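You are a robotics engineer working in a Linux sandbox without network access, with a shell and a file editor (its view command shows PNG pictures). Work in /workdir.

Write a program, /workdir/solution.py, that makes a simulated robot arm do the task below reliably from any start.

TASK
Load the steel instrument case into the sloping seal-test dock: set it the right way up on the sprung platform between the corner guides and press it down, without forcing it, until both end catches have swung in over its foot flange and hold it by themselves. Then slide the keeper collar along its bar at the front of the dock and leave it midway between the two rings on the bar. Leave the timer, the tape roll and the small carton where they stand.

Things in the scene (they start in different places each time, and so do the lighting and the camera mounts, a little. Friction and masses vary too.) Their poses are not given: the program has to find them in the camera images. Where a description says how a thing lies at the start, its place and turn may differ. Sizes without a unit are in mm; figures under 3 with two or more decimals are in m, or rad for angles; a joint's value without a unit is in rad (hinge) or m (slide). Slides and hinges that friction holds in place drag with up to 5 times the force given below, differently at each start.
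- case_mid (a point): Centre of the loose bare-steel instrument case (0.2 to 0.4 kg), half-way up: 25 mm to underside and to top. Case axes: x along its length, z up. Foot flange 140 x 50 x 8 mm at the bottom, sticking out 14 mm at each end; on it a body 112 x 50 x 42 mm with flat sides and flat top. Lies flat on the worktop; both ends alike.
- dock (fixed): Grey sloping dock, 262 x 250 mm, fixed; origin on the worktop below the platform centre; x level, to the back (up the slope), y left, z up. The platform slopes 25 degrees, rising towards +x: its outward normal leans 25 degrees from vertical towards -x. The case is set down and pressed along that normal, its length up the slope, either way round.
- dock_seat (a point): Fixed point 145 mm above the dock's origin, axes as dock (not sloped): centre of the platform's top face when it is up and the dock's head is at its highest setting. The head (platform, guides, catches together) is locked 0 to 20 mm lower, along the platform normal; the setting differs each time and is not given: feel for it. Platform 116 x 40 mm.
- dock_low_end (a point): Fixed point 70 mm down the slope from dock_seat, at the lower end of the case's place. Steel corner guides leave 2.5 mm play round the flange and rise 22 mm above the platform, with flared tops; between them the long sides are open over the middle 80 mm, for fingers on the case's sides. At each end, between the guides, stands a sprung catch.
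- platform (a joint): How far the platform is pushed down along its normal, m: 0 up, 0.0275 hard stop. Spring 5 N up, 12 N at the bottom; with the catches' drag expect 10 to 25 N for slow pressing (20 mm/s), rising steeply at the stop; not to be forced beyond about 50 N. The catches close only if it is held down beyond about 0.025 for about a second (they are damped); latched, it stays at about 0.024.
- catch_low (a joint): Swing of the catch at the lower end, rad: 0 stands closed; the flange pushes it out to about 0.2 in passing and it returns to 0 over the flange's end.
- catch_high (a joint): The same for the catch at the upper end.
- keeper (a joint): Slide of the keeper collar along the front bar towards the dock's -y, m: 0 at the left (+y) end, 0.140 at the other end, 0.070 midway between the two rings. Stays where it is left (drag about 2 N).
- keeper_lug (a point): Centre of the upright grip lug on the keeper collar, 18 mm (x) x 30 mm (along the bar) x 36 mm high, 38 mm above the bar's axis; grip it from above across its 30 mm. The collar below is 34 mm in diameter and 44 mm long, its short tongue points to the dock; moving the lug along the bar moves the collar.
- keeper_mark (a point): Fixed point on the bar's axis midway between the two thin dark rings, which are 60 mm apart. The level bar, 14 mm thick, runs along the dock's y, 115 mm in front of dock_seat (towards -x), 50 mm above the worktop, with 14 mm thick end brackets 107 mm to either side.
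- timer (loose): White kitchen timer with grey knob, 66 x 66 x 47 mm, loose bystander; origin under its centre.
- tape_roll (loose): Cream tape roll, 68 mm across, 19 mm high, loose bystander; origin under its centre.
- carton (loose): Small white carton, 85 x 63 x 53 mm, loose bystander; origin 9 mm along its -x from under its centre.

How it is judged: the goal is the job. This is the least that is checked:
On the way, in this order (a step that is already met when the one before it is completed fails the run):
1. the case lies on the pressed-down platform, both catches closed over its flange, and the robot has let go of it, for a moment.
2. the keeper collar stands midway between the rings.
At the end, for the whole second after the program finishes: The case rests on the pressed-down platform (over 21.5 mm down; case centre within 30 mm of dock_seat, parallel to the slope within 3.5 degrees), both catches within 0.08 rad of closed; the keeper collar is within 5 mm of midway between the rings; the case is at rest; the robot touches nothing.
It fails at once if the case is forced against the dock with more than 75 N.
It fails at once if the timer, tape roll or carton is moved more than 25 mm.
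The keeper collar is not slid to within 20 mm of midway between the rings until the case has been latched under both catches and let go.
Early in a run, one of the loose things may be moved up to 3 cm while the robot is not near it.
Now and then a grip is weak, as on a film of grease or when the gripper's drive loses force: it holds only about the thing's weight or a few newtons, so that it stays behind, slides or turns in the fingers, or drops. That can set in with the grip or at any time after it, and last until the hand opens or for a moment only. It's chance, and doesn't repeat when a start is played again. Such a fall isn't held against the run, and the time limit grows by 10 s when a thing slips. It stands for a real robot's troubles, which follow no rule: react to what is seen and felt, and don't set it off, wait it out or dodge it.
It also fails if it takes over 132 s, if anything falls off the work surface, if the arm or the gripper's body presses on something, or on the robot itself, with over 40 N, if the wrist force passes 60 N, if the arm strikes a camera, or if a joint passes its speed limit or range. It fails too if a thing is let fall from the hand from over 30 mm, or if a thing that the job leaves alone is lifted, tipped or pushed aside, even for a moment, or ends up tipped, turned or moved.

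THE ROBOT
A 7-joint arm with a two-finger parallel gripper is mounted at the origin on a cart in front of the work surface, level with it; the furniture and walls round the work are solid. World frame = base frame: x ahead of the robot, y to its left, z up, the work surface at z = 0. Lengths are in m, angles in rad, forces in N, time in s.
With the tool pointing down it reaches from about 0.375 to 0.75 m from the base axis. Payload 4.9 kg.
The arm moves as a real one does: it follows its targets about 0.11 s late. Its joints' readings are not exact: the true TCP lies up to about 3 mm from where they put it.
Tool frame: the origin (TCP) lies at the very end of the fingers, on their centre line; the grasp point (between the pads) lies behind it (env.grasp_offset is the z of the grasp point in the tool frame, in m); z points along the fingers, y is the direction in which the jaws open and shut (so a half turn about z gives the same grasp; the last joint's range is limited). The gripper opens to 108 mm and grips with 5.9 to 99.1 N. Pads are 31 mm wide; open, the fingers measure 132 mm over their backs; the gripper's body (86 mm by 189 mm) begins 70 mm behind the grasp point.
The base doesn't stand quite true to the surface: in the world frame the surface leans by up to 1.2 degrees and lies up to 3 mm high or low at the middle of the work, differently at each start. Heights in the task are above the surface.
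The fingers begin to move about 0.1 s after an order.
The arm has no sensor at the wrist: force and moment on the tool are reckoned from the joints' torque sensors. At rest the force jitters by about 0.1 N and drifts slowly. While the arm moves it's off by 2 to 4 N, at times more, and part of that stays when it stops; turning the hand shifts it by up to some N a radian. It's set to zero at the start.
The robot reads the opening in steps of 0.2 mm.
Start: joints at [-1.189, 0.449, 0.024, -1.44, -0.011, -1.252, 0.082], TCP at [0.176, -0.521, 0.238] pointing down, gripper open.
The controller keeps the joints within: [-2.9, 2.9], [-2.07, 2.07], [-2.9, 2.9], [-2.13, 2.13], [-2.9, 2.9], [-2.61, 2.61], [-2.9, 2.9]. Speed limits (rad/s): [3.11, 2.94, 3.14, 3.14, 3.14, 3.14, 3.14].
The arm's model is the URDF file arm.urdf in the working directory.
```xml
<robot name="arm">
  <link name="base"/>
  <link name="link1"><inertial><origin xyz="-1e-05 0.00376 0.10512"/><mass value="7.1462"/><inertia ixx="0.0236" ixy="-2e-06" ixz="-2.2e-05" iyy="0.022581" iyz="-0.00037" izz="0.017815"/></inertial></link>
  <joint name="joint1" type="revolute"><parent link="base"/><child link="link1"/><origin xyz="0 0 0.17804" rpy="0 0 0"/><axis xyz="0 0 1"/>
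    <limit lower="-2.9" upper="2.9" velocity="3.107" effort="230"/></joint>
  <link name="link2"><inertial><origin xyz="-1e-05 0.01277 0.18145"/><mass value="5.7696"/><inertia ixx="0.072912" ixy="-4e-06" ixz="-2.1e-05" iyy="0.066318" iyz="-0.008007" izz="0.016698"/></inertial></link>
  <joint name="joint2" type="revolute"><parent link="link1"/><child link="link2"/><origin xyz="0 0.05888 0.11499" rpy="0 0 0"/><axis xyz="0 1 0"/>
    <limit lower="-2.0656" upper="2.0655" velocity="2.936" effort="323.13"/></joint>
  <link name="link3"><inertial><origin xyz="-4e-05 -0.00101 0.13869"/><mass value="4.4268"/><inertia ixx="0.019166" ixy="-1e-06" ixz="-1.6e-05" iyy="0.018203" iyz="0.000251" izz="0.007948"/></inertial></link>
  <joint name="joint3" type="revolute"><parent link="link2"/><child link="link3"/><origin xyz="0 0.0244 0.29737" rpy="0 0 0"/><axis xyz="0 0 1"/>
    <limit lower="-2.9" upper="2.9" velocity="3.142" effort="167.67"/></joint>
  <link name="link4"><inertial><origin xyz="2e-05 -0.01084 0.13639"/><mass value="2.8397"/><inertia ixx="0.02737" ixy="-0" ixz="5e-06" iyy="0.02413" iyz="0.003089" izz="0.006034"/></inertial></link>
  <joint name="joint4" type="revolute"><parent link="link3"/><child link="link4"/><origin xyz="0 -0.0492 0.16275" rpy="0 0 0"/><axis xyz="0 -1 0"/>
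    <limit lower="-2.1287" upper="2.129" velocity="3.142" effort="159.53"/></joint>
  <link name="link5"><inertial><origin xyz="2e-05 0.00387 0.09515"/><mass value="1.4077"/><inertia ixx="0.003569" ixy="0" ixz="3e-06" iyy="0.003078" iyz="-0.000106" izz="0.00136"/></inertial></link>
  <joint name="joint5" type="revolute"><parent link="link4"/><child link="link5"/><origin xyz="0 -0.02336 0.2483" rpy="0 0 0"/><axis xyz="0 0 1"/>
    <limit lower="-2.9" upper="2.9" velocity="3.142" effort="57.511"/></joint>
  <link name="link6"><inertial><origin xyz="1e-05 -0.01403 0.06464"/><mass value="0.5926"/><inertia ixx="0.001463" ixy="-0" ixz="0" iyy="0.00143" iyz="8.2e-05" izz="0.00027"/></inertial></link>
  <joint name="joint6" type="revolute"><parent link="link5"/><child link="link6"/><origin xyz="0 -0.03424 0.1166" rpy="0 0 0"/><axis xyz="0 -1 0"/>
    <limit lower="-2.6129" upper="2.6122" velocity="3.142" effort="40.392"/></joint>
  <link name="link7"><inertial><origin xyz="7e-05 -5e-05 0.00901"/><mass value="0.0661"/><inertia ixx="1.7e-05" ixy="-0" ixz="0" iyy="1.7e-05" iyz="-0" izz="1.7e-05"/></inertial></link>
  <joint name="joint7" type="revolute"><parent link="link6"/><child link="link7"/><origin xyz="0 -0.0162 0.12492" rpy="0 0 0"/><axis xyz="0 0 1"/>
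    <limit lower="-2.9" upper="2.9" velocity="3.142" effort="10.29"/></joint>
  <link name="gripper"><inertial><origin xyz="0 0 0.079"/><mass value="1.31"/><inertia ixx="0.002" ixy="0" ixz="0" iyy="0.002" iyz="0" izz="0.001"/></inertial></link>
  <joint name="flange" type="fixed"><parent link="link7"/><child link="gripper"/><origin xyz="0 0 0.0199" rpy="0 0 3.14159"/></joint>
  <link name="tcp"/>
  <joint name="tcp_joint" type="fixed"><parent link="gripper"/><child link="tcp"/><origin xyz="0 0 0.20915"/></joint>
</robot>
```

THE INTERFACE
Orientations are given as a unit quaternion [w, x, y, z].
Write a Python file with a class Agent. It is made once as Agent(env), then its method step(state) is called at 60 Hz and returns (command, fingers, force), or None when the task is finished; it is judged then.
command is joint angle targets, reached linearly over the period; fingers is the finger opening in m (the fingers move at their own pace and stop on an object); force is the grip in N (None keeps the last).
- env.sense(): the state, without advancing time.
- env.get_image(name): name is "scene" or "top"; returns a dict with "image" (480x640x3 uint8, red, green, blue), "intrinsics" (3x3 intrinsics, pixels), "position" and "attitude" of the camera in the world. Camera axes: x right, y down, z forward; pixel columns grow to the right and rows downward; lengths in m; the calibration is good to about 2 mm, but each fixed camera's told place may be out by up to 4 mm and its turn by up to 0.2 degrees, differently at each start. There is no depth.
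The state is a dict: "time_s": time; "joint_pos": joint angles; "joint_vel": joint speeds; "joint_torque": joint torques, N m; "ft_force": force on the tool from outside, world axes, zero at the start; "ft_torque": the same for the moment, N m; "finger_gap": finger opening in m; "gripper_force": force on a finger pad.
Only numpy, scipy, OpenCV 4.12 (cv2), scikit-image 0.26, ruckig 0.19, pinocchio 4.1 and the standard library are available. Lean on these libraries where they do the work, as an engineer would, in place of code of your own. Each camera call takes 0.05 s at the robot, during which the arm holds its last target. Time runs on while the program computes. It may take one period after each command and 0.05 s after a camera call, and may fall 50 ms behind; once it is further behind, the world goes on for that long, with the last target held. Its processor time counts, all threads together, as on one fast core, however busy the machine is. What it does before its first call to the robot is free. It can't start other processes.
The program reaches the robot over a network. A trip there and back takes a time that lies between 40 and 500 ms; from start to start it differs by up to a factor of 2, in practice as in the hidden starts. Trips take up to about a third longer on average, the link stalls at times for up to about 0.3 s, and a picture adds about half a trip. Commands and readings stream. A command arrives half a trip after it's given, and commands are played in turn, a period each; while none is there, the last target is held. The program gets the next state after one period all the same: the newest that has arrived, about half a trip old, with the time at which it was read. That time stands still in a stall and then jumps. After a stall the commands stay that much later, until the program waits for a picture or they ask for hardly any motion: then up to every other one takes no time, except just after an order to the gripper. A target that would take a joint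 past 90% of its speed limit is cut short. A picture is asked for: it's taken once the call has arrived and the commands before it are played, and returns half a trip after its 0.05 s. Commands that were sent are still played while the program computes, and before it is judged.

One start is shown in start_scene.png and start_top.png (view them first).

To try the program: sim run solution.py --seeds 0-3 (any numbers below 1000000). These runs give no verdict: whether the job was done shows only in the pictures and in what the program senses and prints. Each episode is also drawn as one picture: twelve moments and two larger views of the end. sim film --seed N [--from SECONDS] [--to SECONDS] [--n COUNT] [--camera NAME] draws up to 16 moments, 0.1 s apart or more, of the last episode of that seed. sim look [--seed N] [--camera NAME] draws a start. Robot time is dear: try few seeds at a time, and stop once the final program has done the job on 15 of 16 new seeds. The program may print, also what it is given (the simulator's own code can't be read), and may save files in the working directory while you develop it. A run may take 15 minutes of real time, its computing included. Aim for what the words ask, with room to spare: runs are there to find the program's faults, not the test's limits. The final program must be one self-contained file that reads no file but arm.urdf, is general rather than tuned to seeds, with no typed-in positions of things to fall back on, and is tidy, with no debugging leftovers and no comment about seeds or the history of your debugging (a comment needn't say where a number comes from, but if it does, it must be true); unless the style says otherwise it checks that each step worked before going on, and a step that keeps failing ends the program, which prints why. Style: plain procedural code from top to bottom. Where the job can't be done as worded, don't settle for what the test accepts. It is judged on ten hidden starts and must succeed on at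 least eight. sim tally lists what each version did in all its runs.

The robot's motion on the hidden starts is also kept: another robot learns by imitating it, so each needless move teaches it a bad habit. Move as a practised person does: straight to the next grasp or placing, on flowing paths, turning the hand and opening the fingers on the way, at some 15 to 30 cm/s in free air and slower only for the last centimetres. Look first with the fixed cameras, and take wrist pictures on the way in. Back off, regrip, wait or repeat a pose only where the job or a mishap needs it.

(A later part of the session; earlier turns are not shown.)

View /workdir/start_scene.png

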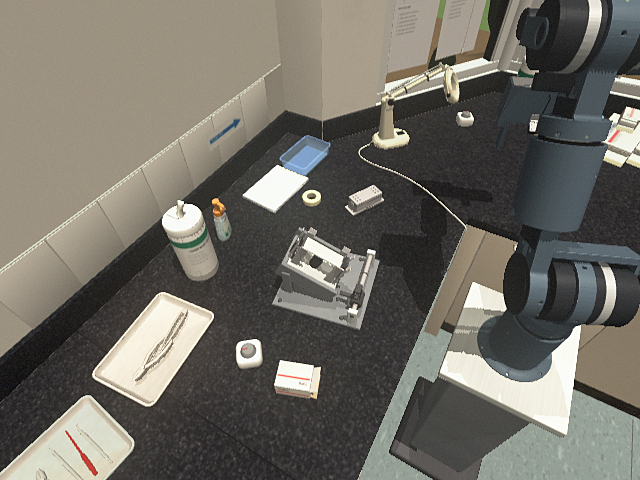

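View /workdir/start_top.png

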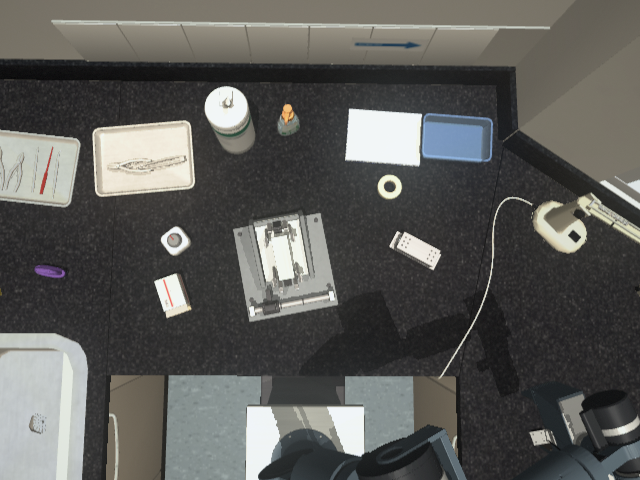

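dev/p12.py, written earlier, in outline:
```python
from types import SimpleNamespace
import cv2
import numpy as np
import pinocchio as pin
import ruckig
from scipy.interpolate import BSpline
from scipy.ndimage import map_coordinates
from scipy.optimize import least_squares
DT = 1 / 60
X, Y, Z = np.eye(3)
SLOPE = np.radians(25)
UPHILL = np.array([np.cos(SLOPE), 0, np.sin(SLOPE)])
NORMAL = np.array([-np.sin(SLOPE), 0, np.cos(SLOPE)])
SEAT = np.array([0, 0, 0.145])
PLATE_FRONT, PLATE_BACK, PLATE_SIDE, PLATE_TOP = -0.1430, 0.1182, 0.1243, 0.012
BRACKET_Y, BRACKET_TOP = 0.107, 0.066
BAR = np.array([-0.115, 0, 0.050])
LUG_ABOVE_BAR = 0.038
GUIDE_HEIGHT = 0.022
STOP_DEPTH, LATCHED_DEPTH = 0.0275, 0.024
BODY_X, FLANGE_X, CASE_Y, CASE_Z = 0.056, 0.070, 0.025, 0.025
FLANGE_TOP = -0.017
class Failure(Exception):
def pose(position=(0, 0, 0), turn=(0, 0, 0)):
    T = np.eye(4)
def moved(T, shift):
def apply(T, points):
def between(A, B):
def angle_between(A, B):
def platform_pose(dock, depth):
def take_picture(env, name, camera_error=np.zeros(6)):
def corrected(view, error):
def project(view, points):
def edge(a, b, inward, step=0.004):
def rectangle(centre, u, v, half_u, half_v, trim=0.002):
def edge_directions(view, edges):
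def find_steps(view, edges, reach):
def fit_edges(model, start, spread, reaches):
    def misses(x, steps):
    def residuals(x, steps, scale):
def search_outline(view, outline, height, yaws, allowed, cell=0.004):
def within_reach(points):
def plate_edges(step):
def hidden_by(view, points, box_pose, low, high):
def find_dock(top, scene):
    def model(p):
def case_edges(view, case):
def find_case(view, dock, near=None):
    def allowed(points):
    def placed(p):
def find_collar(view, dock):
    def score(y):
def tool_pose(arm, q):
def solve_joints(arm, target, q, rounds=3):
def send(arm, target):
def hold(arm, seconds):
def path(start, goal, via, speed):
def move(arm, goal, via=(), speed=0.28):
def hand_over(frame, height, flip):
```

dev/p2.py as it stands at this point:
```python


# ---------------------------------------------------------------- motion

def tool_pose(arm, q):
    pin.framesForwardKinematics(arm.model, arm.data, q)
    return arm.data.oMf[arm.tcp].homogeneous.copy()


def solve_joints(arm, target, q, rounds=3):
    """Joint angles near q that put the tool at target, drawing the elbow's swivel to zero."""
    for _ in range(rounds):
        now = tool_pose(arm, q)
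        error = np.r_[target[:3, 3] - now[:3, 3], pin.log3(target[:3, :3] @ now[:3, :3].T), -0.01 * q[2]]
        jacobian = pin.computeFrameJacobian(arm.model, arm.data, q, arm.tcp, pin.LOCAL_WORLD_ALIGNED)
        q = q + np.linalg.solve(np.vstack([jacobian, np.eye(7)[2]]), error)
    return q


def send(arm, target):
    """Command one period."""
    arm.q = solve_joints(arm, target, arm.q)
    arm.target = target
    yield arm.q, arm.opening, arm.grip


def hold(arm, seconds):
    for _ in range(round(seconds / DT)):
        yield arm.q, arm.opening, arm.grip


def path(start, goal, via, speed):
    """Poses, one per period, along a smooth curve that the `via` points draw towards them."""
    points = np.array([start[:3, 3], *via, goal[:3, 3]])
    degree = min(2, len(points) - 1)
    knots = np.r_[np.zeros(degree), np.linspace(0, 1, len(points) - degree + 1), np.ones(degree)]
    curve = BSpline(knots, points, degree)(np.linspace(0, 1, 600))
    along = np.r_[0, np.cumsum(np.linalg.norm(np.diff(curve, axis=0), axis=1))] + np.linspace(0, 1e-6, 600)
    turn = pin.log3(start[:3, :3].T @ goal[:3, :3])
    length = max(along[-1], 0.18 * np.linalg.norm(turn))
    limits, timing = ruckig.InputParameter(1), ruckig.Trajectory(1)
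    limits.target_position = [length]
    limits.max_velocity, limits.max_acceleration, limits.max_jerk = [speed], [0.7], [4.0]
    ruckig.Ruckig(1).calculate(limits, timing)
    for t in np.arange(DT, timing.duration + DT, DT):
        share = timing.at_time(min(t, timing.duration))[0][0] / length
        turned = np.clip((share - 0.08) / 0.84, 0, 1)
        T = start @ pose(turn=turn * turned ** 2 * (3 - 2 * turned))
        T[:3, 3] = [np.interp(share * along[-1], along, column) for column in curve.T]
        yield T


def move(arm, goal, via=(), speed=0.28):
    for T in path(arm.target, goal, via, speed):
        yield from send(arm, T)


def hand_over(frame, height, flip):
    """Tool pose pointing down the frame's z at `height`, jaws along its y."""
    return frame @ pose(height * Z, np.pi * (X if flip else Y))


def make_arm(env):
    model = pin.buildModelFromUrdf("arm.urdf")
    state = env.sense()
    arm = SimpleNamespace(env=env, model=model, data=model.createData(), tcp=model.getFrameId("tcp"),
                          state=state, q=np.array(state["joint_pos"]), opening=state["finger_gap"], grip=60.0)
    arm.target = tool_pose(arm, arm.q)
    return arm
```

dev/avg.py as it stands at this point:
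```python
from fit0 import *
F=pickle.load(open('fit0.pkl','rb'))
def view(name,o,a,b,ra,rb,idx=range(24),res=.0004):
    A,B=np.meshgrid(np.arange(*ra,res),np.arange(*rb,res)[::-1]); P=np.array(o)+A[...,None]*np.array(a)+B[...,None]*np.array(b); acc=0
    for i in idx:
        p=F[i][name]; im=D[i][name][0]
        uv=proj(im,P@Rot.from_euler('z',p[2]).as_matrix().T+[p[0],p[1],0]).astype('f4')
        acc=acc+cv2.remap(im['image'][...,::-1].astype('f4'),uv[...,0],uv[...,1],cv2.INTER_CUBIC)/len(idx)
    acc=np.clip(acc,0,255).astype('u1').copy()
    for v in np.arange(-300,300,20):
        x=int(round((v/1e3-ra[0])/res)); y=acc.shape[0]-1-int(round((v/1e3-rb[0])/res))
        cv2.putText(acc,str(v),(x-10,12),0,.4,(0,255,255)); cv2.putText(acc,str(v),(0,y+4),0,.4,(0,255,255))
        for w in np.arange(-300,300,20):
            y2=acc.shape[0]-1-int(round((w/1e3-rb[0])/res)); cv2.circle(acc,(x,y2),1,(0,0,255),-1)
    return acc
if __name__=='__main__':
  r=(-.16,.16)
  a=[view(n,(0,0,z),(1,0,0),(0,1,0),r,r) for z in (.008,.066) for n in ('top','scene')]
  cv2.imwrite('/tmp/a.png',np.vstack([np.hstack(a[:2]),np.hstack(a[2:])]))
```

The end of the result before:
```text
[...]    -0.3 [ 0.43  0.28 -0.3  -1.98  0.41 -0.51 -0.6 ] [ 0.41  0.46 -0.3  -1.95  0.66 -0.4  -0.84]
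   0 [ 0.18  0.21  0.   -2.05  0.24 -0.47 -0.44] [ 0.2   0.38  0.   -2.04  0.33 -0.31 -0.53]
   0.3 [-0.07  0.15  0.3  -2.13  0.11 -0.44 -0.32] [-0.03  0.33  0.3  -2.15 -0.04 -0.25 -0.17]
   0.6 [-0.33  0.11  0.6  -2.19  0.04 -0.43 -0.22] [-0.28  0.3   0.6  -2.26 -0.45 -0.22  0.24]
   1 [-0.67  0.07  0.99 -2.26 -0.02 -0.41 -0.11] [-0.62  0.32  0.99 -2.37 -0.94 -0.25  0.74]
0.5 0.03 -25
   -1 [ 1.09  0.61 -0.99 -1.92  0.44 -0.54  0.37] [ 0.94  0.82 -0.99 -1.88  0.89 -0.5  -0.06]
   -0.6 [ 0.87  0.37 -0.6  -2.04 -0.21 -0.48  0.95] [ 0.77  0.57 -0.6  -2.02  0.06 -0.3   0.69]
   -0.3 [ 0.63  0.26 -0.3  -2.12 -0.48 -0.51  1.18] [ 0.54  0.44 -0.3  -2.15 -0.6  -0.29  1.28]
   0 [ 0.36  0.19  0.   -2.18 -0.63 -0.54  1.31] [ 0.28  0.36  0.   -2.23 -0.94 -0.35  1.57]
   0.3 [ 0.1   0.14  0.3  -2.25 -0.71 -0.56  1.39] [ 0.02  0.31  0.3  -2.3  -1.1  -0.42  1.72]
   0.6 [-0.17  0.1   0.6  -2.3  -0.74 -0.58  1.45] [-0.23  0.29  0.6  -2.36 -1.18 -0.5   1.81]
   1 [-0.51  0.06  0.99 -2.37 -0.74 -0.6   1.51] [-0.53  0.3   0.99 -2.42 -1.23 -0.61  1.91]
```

```bash
cd /workdir/dev; python3 - <<'E'
s=open('p2.py').read()
a=s.index('def solve_joints'); b=s.index('def send')
s=s[:a]+'''def solve_joints(arm, target, q):
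    """Joint angles near q that put the tool at target. The spare freedom swings the elbow
    sideways (joint 3) as the arm folds, which keeps joint 4 off its limit."""
    for _ in range(3):
        now = tool_pose(arm, q)
        fold = max(0.0, -q[3] - 1.7)
        error = np.r_[target[:3, 3] - now[:3, 3], pin.log3(target[:3, :3] @ now[:3, :3].T),
                      -q[2] - 6 * fold ** 2]
        jacobian = pin.computeFrameJacobian(arm.model, arm.data, q, arm.tcp, pin.LOCAL_WORLD_ALIGNED)
        step = np.linalg.solve(np.vstack([jacobian, [0, 0, 1, -12 * fold, 0, 0, 0]]), error)
        q = q + step
    return q


'''+s[b:]
s=s.replace("    arm.q = solve_joints(arm, target, arm.q)\n","    arm.q = arm.q + np.clip(solve_joints(arm, target, arm.q) - arm.q, -2.2 * DT, 2.2 * DT)\n")
open('p2.py','w').write(s)
E
cat > p3.py <<'E'

def run(arm):
    env=arm.env
    top,scene=take_picture(env,'top'),take_picture(env,'scene')
    dock,head,err=find_dock(top,scene)
    top,scene=corrected(top,err['top']),corrected(scene,err['scene'])
    case=find_case(top,dock); ky=find_collar(top,dock)
    plat=platform_pose(dock,head)
    arm.info=dict(dock=dock,head=head,err=err)
    flip=min((0,1),key=lambda f:angle_between(arm.target,hand_over(case,0,f))+angle_between(hand_over(plat,0,1),hand_over(case,0,f)))
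    arm.opening=.078
    g=hand_over(case,.075,flip)
    yield from move(arm,g,[g[:3,3]+.07*Z])
    case2=find_case(take_picture(env,'scene',err['scene']),dock,case)
    flip=min((0,1),key=lambda f:angle_between(arm.target,hand_over(case2,0,f)))
    yield from move(arm,hand_over(case2,-.010,flip),speed=.15)
    arm.opening=.03
    yield from hold(arm,1.0)
    g=hand_over(plat,.015+.035,1)
    p=arm.target[:3,3]
    yield from move(arm,g,[np.r_[p[:2],.27],g[:3,3]+.07*plat[:3,2]])
    yield from hold(arm,.15)
    take_picture(env,'scene');take_picture(env,'top')
    yield from hold(arm,.3)
    f0=arm.state['ft_force'].copy(); R=plat[:3,:3]
    for k in range(60*30):
        f=(arm.state['ft_force']-f0)@R
        h=between(plat,arm.target)[2,3]-.015
        v=np.zeros(3); v[2]=-(.006 if h>-.02 else .003)*np.clip(1-(np.hypot(*f[:2])-8)/10,0,1)
        v[:2]=np.sign(f[:2])*np.maximum(abs(f[:2])-4,0)*.0003
        if f[2]>32 or h<-.036: break
        yield from send(arm,moved(arm.target,R@v*DT))
    print(h,f)
    yield from hold(arm,1.5)
    for k in range(60): yield from send(arm,moved(arm.target,R[:,2]*.005*DT))
    arm.opening=.07
    yield from hold(arm,.7)
    yield from move(arm,moved(arm.target,.07*R[:,2]))
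    take_picture(env,'scene');take_picture(env,'top')
    lug=dock@pose(BAR+ky*Y+LUG_ABOVE_BAR*Z)
    yield from move(arm,hand_over(lug,.05,1),[apply(lug,.12*Z)])
    take_picture(env,'scene');take_picture(env,'top')
    yield from move(arm,hand_over(lug,-.010,1))
    arm.opening=.02;arm.grip=30
    yield from hold(arm,1.0)
    yield from move(arm,moved(arm.target,-ky*dock[:3,1]),speed=.08)
    arm.opening=.06
    yield from hold(arm,.7)
    yield from move(arm,moved(arm.target,.08*Z))
    take_picture(env,'scene');take_picture(env,'top')


class Agent:
    def __init__(self, env):
        self.arm = make_arm(env)
        self.job = run(self.arm)

    def step(self, state):
        self.arm.state = state
        return next(self.job, None)
E
cat > logger.py <<'E'

import pickle as _pk, time as _tm
_Base=Agent
class _Env:
    def __init__(s,env,log): s.e=env;s.log=log;s.grasp_offset=env.grasp_offset
    def sense(s): return s.e.sense()
    def get_image(s,n):
        im=s.e.get_image(n); s.log['im'].append((n,im,s.e.sense(),len(s.log['st']))); return im
class Agent(_Base):
    def __init__(s,env):
        s.log=dict(im=[],st=[],cmd=[]); super().__init__(_Env(env,s.log))
        s.name='/workdir/logs/%d.pkl'%(_tm.time()*1000); print(s.name)
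    def step(s,st):
        r=None
        try:
            r=super().step(st); s.log['st'].append(st); s.log['cmd'].append(r)
        finally:
            if r is None:
                s.log['info']=getattr(s.arm,'info',None); _pk.dump(s.log,open(s.name,'wb'))
        return r
E
mkdir -p ../logs; cat p1.py p2.py p3.py logger.py > trial.py; cd ..; time sim run dev/trial.py --seeds 0-1
```

```text
seed 0: stopped at 5.03 s: the force at the wrist passed 60 N (5.03 s, 0.23 s of it while the program computed)
  peaks (forces smoothed over 0.04 s; joint_speed as a share of its limit): {'wrist_N': 73.93, 'joint_speed': 0.25}
  printed:
    /workdir/logs/1799217050833.pkl
    dock [-8.2  1.3  4.  10.6  7.2  9.2  6.3] 0.98
    case top [15.6  0.7 29. ] 0.85
    collar top 0.068 1.15
    case scene [  1.9   0.9 -88. ] 0.46
seed 1: ran (29.72 s, 0.25 s of it while the program computed)
  peaks (forces smoothed over 0.04 s; joint_speed as a share of its limit): {'wrist_N': 32.6, 'joint_speed': 0.6}
  printed:
    /workdir/logs/1799217050833.pkl
    dock [ 3.3 -1.5 -2.8  0.8 18.9 16.2  3.4] 0.95
    case top [ 2.6  1.9 -7.5] 0.91
    collar top 0.045 0.66
    case scene [  3.1   2.2 -11.6] 0.8
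    0.003800000000004869 [-5.74693652 -3.24228296 32.21503843]
seed 0 drawn, picture: /workdir/pics/film_26_0.png
seed 1 drawn, picture: /workdir/pics/film_26_1.png
2 run

real	0m51.588s
user	0m0.038s
sys	0m0.008s
```

View /workdir/pics/film_26_0.png

View /workdir/pics/film_26_1.png

```bash
cd /workdir; ls -la logs
```

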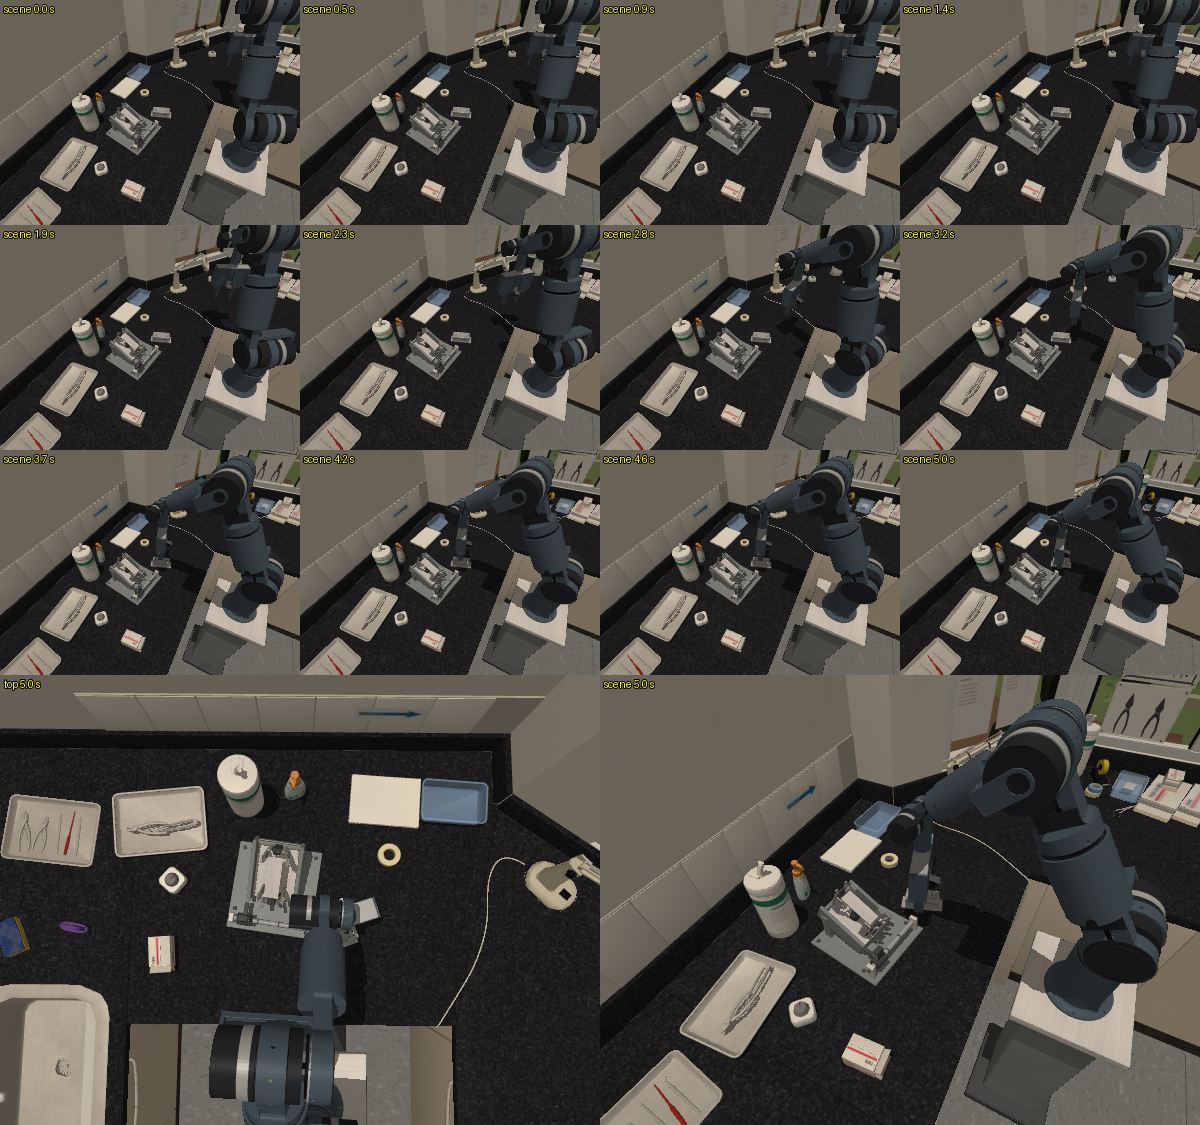

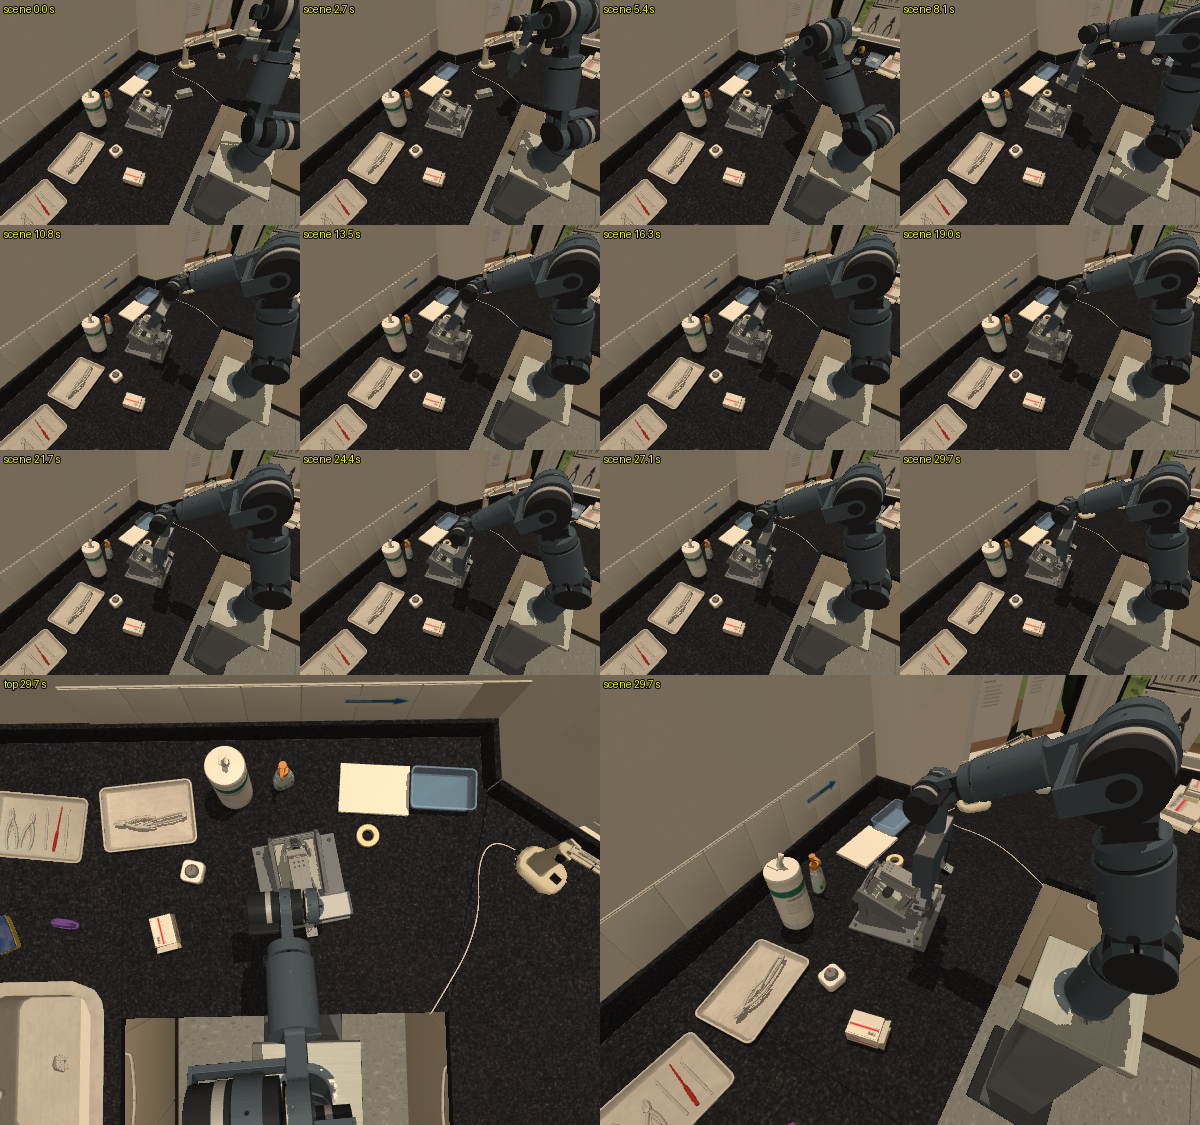

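```text
total 10548
drwxr-xr-x 2 agent agent     4096 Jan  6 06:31 .
drwxr-xr-x 6 agent agent     4096 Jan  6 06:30 ..
-rw-r--r-- 1 agent agent 10791688 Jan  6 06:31 1799217050833.pkl
```

```bash
cd /workdir/dev; sed -i "s|%(_tm.time()\*1000)|%(_tm.time()*1000+int.from_bytes(__import__('os').urandom(2),'big')*1e13)|" logger.py; cat p1.py p2.py > p12.py; cat > show.py <<'E'
import sys,pickle,os
sys.path.insert(0,'/workdir/dev'); os.chdir('/workdir')
from p12 import *
np.set_printoptions(suppress=True,precision=1,linewidth=200,floatmode='fixed')
class E0:
    def __init__(s,im=None): s.im=im
    def get_image(s,n): return s.im
    def sense(s): return dict(joint_pos=np.zeros(7),finger_gap=.1)
arm=make_arm(E0())
def table(L,t0=0,t1=999,k=12):
    plat=platform_pose(L['info']['dock'],L['info']['head']); R=plat[:3,:3]
    for i in range(0,len(L['st'])-1,k):
        s,c=L['st'][i],L['cmd'][i]
        if t0<=s['time_s']<=t1:
            a=between(plat,tool_pose(arm,s['joint_pos'])); b=between(plat,tool_pose(arm,c[0]))
            print('%4d %.2f'%(i,s['time_s']),b[:3,3]*1e3,a[:3,3]*1e3,'F',s['ft_force']@R,'M',s['ft_torque']@R*10,'gap %.1f %.0f'%(s['finger_gap']*1e3,s['gripper_force']))
def crops(L,r=60,k=5):
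    plat=platform_pose(L['info']['dock'],L['info']['head']); T=[]
    for n,im,s,i in L['im'][2:]:
        v=take_picture(E0(im),n,L['info']['err'][n]); c=project(v,tool_pose(arm,s['joint_pos'])[:3,3]).astype(int)
        T.append(cv2.resize(np.ascontiguousarray(im['image'][c[1]-r:c[1]+r,c[0]-r:c[0]+r,::-1]),None,fx=k,fy=k,interpolation=cv2.INTER_CUBIC))
    while len(T)%3:T.append(T[0]*0)
    cv2.imwrite('/tmp/a.png',np.vstack([np.hstack(T[k:k+3]) for k in range(0,len(T),3)]))
if __name__=='__main__':
    L=pickle.load(open(sys.argv[1],'rb')); table(L,*map(eval,sys.argv[2:])); crops(L)
E
python3 show.py /workdir/logs/1799217050833.pkl
```

View /tmp/a.png

```text
   0 0.00 [-457.7 -447.3  311.8] [-457.7 -447.3  311.8] F [0.0 0.0 0.0] M [ 0.0 -0.1  0.0] gap 107.5 0
  12 1.31 [-452.6 -444.9  308.2] [-457.7 -447.3  311.8] F [0.0 0.2 0.2] M [-0.0  0.1 -0.1] gap 107.5 0
  24 1.46 [-428.0 -433.4  291.1] [-457.7 -447.3  311.8] F [-0.0  0.2  0.2] M [-0.1  0.1 -0.1] gap 107.5 0
  36 1.73 [-387.4 -414.3  262.2] [-457.5 -447.1  311.7] F [-0.1  0.6  0.4] M [-0.2  0.5  0.4] gap 95.3 0
  48 1.96 [-345.4 -394.4  230.9] [-443.5 -440.4  301.0] F [-1.8  0.0  1.4] M [-1.1  1.3 -0.7] gap 78.4 0
  60 2.09 [-304.2 -374.6  198.6] [-422.0 -430.6  286.5] F [-1.2 -0.3  0.5] M [-0.4  0.7 -0.5] gap 78.1 0
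  72 2.36 [-264.2 -355.0  164.7] [-365.3 -404.3  247.3] F [-0.3  0.3  0.7] M [-0.3  0.0 -0.4] gap 78.1 0
  84 2.56 [-226.3 -335.7  128.4] [-323.3 -384.1  215.4] F [0.8 1.6 0.2] M [ 0.4 -0.5  1.0] gap 78.1 0
  96 2.75 [-193.2 -317.5   87.8] [-284.9 -364.4  183.5] F [ 1.5  2.6 -0.5] M [ 1.6 -0.6  2.0] gap 78.1 0
 108 2.92 [-179.3 -306.8   51.8] [-250.5 -347.3  153.2] F [0.5 4.0 0.2] M [ 2.4 -0.6  2.6] gap 78.1 0
 120 3.13 [-181.6 -305.6   38.8] [-212.2 -327.4  114.0] F [0.5 5.0 1.4] M [ 3.3 -1.3  3.1] gap 78.1 0
 132 4.03 [-182.2 -305.6   37.5] [-181.6 -305.9   38.9] F [0.2 6.7 0.0] M [ 4.1 -0.4  4.0] gap 78.1 0
 144 4.20 [-189.5 -305.5   21.7] [-181.6 -305.9   38.9] F [ 0.2  6.8 -0.2] M [ 3.8 -0.4  4.0] gap 78.1 0
 156 4.33 [-202.0 -305.3   -5.3] [-181.6 -305.9   38.9] F [ 0.2  7.0 -0.2] M [ 3.9 -0.3  4.1] gap 78.1 0
 168 4.62 [-213.7 -305.1  -30.5] [-185.6 -306.1   29.2] F [1.8 4.7 2.0] M [ 3.1 -1.9  2.4] gap 78.1 0
 180 4.83 [-217.5 -305.1  -38.6] [-198.9 -305.1    2.0] F [1.8 5.3 1.8] M [ 3.7 -2.4  2.5] gap 78.1 0
 192 5.03 [-217.5 -305.1  -38.6] [-211.4 -304.6  -24.2] F [1.5 5.5 1.6] M [ 3.8 -2.4  2.8] gap 78.1 0
 204 5.23 [-217.5 -305.1  -38.6] [-217.8 -304.4  -38.1] F [1.6 6.8 0.6] M [ 4.3 -2.0  3.4] gap 78.1 0
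 216 5.43 [-217.5 -305.1  -38.6] [-217.5 -304.9  -38.8] F [1.3 5.9 1.5] M [ 4.0 -2.0  3.2] gap 69.9 0
 228 5.62 [-217.5 -305.1  -38.6] [-217.3 -305.0  -38.7] F [0.2 6.0 0.8] M [ 4.2 -2.0  3.2] gap 49.8 60
 240 5.79 [-217.5 -305.1  -38.6] [-217.4 -305.1  -38.7] F [0.6 5.9 1.0] M [ 4.7 -2.4  2.8] gap 49.8 60
 252 6.03 [-216.6 -305.1  -36.6] [-217.5 -305.1  -38.7] F [0.1 6.1 0.7] M [ 4.5 -2.0  3.0] gap 49.8 60
 264 6.23 [-207.2 -304.7  -15.8] [-217.5 -305.2  -38.7] F [0.0 6.1 0.4] M [ 4.4 -2.0  3.2] gap 49.8 60
 276 6.43 [-186.2 -301.3   27.8] [-217.4 -305.1  -38.0] F [-0.7  6.3 -2.2] M [ 3.7 -1.1  3.7] gap 49.8 60
 288 6.63 [-160.0 -291.4   76.2] [-212.4 -304.4  -24.3] F [-0.5  5.8 -5.8] M [2.8 0.3 3.0] gap 49.8 60
 300 6.81 [-131.2 -271.8  119.8] [-196.9 -303.7    8.3] F [-0.3  5.9 -4.4] M [ 2.9 -0.2  3.2] gap 49.8 60
 312 7.01 [-100.8 -237.7  151.5] [-171.3 -297.2   56.9] F [-1.8  4.4 -3.7] M [2.1 1.3 3.3] gap 49.8 60
 324 7.23 [ -73.3 -190.7  162.2] [-140.0 -279.8  108.6] F [-0.7  4.3 -3.6] M [1.5 2.1 3.4] gap 49.8 60
 336 7.42 [ -52.3 -139.6  153.9] [-113.0 -256.3  141.5] F [-2.3  3.0 -2.9] M [0.3 3.9 3.5] gap 49.8 60
 348 7.62 [-33.5 -89.4 137.9] [ -84.4 -213.9  161.8] F [ 1.1  4.1 -2.7] M [2.8 2.9 1.2] gap 49.8 60
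 360 7.80 [-15.7 -41.9 114.4] [ -66.3 -177.9  162.5] F [-0.8  2.3 -1.3] M [0.1 4.3 2.5] gap 49.8 60
 372 8.02 [-2.8 -7.5 79.5] [ -44.8 -122.4  150.6] F [-0.4  2.2 -1.6] M [0.2 5.8 2.2] gap 49.8 60
 384 8.21 [-0.0 -0.1 53.9] [-26.5 -74.0 133.3] F [-0.4  3.4 -1.4] M [0.9 6.2 2.7] gap 49.8 60
 396 8.42 [ 0.0  0.0 50.0] [ -8.2 -26.9 105.7] F [-0.6  3.7 -0.7] M [1.5 6.4 2.2] gap 49.8 60
 408 9.71 [ 0.0  0.0 50.0] [ 0.0 -0.1 50.1] F [ 0.3  4.0 -0.2] M [0.6 5.5 3.5] gap 49.8 60
 420 9.91 [ 0.0  0.0 50.0] [ 0.0 -0.1 50.1] F [-0.1  3.9  0.0] M [0.6 5.4 3.4] gap 49.8 60
 432 10.12 [-0.0  0.0 49.0] [-0.0 -0.1 50.0] F [-0.1  3.8 -0.1] M [0.5 5.5 3.2] gap 49.8 60
 444 10.32 [-0.0  0.0 47.8] [-0.0 -0.1 50.0] F [0.0 3.8 0.0] M [0.5 5.4 3.2] gap 49.8 60
 456 10.50 [-0.0  0.0 46.6] [ 0.0 -0.1 49.6] F [0.9 4.5 0.2] M [0.7 5.2 4.1] gap 49.8 60
 468 10.70 [-0.0  0.0 45.4] [-0.0 -0.1 48.3] F [ 0.2  4.0 -0.9] M [0.7 6.2 3.4] gap 49.8 60
 480 10.88 [-0.0  0.0 44.2] [-0.1 -0.1 47.4] F [ 1.2  3.9 -0.8] M [0.7 5.7 3.5] gap 49.8 60
 492 11.13 [-0.0  0.0 43.0] [-0.0 -0.0 45.8] F [ 0.2  4.0 -1.4] M [1.0 6.6 3.4] gap 49.8 60
 504 11.29 [-0.0  0.0 41.8] [-0.0  0.0 44.9] F [-0.2  2.7 -0.9] M [0.4 6.2 2.3] gap 49.8 60
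 516 11.52 [-0.0  0.0 40.6] [-0.1  0.0 43.5] F [ 0.8  3.1 -0.5] M [0.5 5.7 2.8] gap 49.8 60
 528 11.73 [-0.0  0.0 39.4] [-0.1  0.0 42.2] F [-0.1  3.3 -1.4] M [0.7 6.4 2.8] gap 49.8 60
 540 11.90 [-0.0  0.0 38.2] [-0.2  0.0 41.4] F [-0.3  2.9 -0.8] M [0.4 6.2 2.4] gap 49.8 60
 552 12.13 [-0.0  0.0 37.0] [-0.1  0.0 40.2] F [ 0.1  2.9 -0.3] M [0.4 5.5 2.6] gap 49.8 60
 564 12.28 [-0.0  0.0 35.8] [-0.2  0.0 39.3] F [0.0 3.7 0.3] M [0.3 5.0 3.1] gap 49.8 60
 576 12.51 [-0.0  0.0 34.6] [-0.2  0.0 37.9] F [0.4 4.0 1.2] M [0.1 4.4 3.6] gap 49.8 60
 588 12.71 [-0.0  0.0 33.4] [-0.2  0.0 36.8] F [0.1 4.6 1.1] M [0.4 4.6 3.8] gap 49.8 60
 600 12.93 [-0.0  0.0 32.2] [-0.1 -0.0 35.5] F [-0.1  4.2 -0.0] M [0.6 5.5 3.6] gap 49.8 60
 612 13.13 [-0.0  0.0 31.0] [-0.0  0.0 34.2] F [0.1 3.4 0.4] M [0.3 5.3 3.1] gap 49.8 60
 624 13.32 [-0.0  0.0 29.8] [-0.0 -0.0 33.1] F [0.3 4.4 0.4] M [0.5 5.1 3.8] gap 49.8 60
 636 13.53 [-0.0  0.0 28.6] [-0.0  0.0 31.9] F [1.0 4.2 0.1] M [0.5 4.9 3.8] gap 49.8 60
 648 13.69 [-0.0  0.0 27.4] [ 0.0 -0.0 30.9] F [ 0.4  4.4 -0.3] M [0.7 5.5 3.8] gap 49.8 60
 660 13.90 [-0.0  0.0 26.2] [ 0.0  0.0 29.6] F [-0.4  5.0 -1.2] M [1.0 6.5 3.9] gap 49.8 60
 672 14.13 [-0.0  0.0 25.0] [-0.0  0.0 28.2] F [-0.1  4.4 -0.5] M [0.6 5.8 3.7] gap 49.8 60
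 684 14.33 [-0.0  0.0 23.8] [ 0.0  0.0 27.0] F [-0.2  4.0 -0.0] M [0.6 5.5 3.4] gap 49.8 60
 696 14.53 [-0.0  0.0 22.6] [ 0.1 -0.1 25.9] F [-0.9  1.6  1.7] M [-5.6  7.0  4.0] gap 49.8 60
 708 14.71 [-0.0 -0.0 21.4] [ 0.4 -0.4 25.1] F [-0.3 -1.5  4.6] M [-13.2   7.4   4.8] gap 49.8 60
 720 14.92 [-0.0 -0.2 20.2] [ 0.6 -0.8 24.1] F [-1.5 -0.6 13.2] M [-10.6   6.8   6.0] gap 49.8 60
 732 15.13 [-0.0 -0.2 19.0] [ 0.7 -0.9 23.8] F [-5.1  0.2 28.7] M [-2.5 14.3  5.0] gap 49.8 60
 744 15.32 [-0.0 -0.2 18.8] [ 1.2 -1.2 22.7] F [ 0.4 -0.1 18.3] M [-4.5 13.8  4.3] gap 49.8 60
 756 15.43 [-0.0 -0.2 18.8] [ 1.4 -1.6 21.3] F [ 0.4 -5.7  1.3] M [-22.4   6.2   9.1] gap 49.8 60
 768 15.72 [-0.0 -0.2 18.8] [ 0.7 -1.8 19.3] F [-0.4 -2.7  0.2] M [-15.1   6.0   7.3] gap 49.8 60
 780 15.93 [-0.0 -0.2 18.8] [ 0.7 -1.7 19.2] F [-0.8 -2.3  0.5] M [-15.1   6.3   7.5] gap 49.8 60
 792 16.12 [-0.0 -0.2 18.8] [ 0.7 -1.7 19.2] F [-0.8 -2.3  0.4] M [-15.1   6.2   7.4] gap 49.8 60
 804 16.32 [-0.0 -0.2 18.8] [ 0.7 -1.8 19.2] F [-0.8 -2.3  0.5] M [-14.9   6.2   7.5] gap 49.8 60
 816 16.50 [-0.0 -0.2 18.8] [ 0.7 -1.8 19.2] F [-0.8 -2.4  0.5] M [-14.9   6.2   7.6] gap 49.8 60
 828 16.65 [-0.0 -0.2 19.1] [ 0.7 -1.8 19.2] F [-0.8 -2.3  0.5] M [-15.0   6.1   7.4] gap 49.8 60
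 840 16.90 [-0.0 -0.2 20.1] [ 0.7 -1.7 19.2] F [-0.8 -2.3  0.5] M [-14.8   6.1   7.5] gap 49.8 60
 852 17.06 [-0.0 -0.2 21.1] [ 0.7 -1.7 19.2] F [-0.9 -2.5  0.7] M [-15.0   6.2   7.5] gap 49.8 60
 864 17.32 [-0.0 -0.2 22.1] [ 0.7 -1.8 19.2] F [-0.8 -2.7 -1.2] M [-16.0   5.6   7.6] gap 49.8 60
 876 17.52 [-0.0 -0.2 23.1] [ 0.7 -1.7 20.0] F [-0.8 -5.7 -2.8] M [-22.2   6.7   8.9] gap 49.8 60
 888 17.73 [-0.0 -0.2 23.8] [ 0.8 -1.7 21.0] F [-0.7 -4.6 -3.5] M [-22.1   7.5   9.8] gap 49.8 60
 900 17.90 [-0.0 -0.2 23.8] [ 0.9 -1.7 21.7] F [-0.2 -4.8 -3.7] M [-22.5   6.9   9.9] gap 49.8 60
 912 18.12 [-0.0 -0.2 23.8] [ 1.0 -1.5 22.8] F [-0.4 -5.2 -3.8] M [-21.1   6.7   8.3] gap 49.8 60
 924 18.31 [-0.0 -0.2 23.8] [ 0.9 -0.3 23.3] F [1.0 2.3 0.1] M [0.7 5.0 2.1] gap 59.9 0
 936 18.52 [-0.0 -0.2 26.9] [ 0.4  0.0 23.7] F [0.7 3.1 0.5] M [0.7 4.7 2.7] gap 69.9 0
 948 18.73 [-0.0 -0.2 50.6] [ 0.2  0.1 23.8] F [ 1.1  2.6 -0.1] M [0.8 5.1 2.3] gap 70.1 0
 960 18.89 [-0.0 -0.2 81.9] [-0.0  0.2 24.0] F [ 1.0  2.5 -0.1] M [0.6 4.9 2.3] gap 70.1 0
 972 19.13 [-0.0 -0.2 93.6] [-0.8  1.0 40.1] F [ 0.5  3.7 -1.3] M [1.1 5.5 3.0] gap 70.1 0
 984 20.43 [-1.4  0.6 94.1] [-0.2 -0.2 93.6] F [ 0.4  3.3 -0.7] M [1.1 5.8 2.6] gap 70.1 0
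 996 20.71 [-19.1  10.6  96.4] [-0.2 -0.2 93.6] F [ 0.4  3.1 -0.6] M [1.0 5.5 2.7] gap 70.1 0
1008 20.92 [-59.0  30.8  92.0] [-0.4  0.1 93.5] F [ 0.7  3.2 -0.1] M [0.9 4.9 2.7] gap 70.1 0
1020 21.12 [-94.6  43.4  66.5] [-14.8   6.7  95.2] F [ 2.0  2.2 -0.1] M [0.0 4.8 2.9] gap 70.1 0
1032 21.32 [-106.3   45.0   47.6] [-49.3  25.8  97.1] F [2.1 2.3 1.4] M [0.9 3.3 2.6] gap 70.1 0
1044 22.75 [-107.2   45.0   45.6] [-107.1   45.0   45.7] F [2.5 4.1 1.0] M [ 2.1 -2.4  3.1] gap 70.1 0
1056 22.91 [-111.5   45.0   36.5] [-107.2   45.0   45.7] F [2.6 4.2 1.1] M [ 2.2 -2.5  3.1] gap 70.1 0
1068 23.12 [-123.5   45.0   10.7] [-107.1   45.0   45.7] F [2.7 4.2 1.2] M [ 2.2 -2.5  3.2] gap 70.1 0
1080 23.34 [-131.8   45.0   -7.2] [-108.5   45.0   41.5] F [2.1 4.3 1.4] M [ 2.2 -2.0  3.1] gap 70.1 0
1092 23.56 [-132.5   45.0   -8.7] [-119.7   45.0   18.4] F [2.3 4.2 0.2] M [ 2.4 -1.8  3.2] gap 70.1 0
1104 23.73 [-132.5   45.0   -8.7] [-130.1   44.7   -1.9] F [ 1.4  4.1 -0.3] M [ 2.3 -1.7  2.9] gap 70.1 0
1116 23.96 [-132.5   45.0   -8.7] [-132.7   44.9   -8.9] F [ 2.2  3.9 -0.3] M [ 2.3 -1.6  3.0] gap 70.1 0
1128 24.06 [-132.5   45.0   -8.7] [-132.6   45.0   -8.9] F [ 1.6  4.0 -0.3] M [ 2.4 -1.1  2.8] gap 61.9 0
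1140 24.33 [-132.5   45.0   -8.7] [-132.5   44.7   -8.7] F [ 1.0  3.3 -1.5] M [ 1.2 -2.6  5.1] gap 29.9 30
1152 24.56 [-132.5   44.9   -8.7] [-132.5   44.7   -8.7] F [ 1.1  3.2 -1.4] M [ 0.9 -2.4  5.3] gap 29.9 30
1164 24.74 [-132.5   36.3   -8.7] [-132.5   44.7   -8.7] F [ 1.3  3.2 -1.3] M [ 1.1 -2.4  5.3] gap 29.9 30
1176 24.93 [-132.5   20.3   -8.7] [-132.5   44.7   -8.7] F [ 1.0  2.6 -1.4] M [-0.3 -2.3  5.9] gap 29.9 30
1188 25.14 [-132.5    4.8   -8.7] [-132.5   43.9   -8.7] F [4.6 7.5 1.5] M [ 8.1 -5.3  1.5] gap 29.9 30
1200 25.35 [-132.5   -0.0   -8.7] [-132.6   32.1   -8.7] F [ -0.4   9.1 -10.0] M [ 9.7 -4.0  2.3] gap 29.9 30
1212 25.55 [-132.5   -0.0   -8.7] [-132.6   14.8   -8.7] F [-0.0  7.8 -8.6] M [10.2 -3.7  2.4] gap 29.9 30
1224 25.76 [-132.5   -0.0   -8.7] [-132.6    1.0   -8.7] F [ 0.9  7.5 -6.8] M [ 9.9 -4.3  4.1] gap 29.9 30
1236 25.96 [-132.5   -0.0   -8.7] [-132.6   -0.6   -8.5] F [ 1.7  6.1 -1.2] M [ 3.9 -0.8  4.2] gap 39.1 0
1248 26.13 [-132.3    0.0   -8.1] [-132.6   -0.6   -8.5] F [ 1.3  5.8 -1.2] M [ 3.7 -0.5  3.9] gap 58.3 0
1260 26.26 [-125.8    0.0    6.5] [-132.6   -0.5   -8.5] F [ 1.7  6.0 -1.3] M [ 3.7 -0.6  3.9] gap 59.9 0
1272 26.56 [-111.7    0.0   38.3] [-132.5   -0.2   -8.6] F [ 1.5  5.1 -1.6] M [ 3.2 -0.3  3.5] gap 59.9 0
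1284 26.75 [-101.5    0.1   61.2] [-130.8    0.6   -2.7] F [-0.6  3.2 -2.9] M [2.3 0.7 2.0] gap 59.9 0
```

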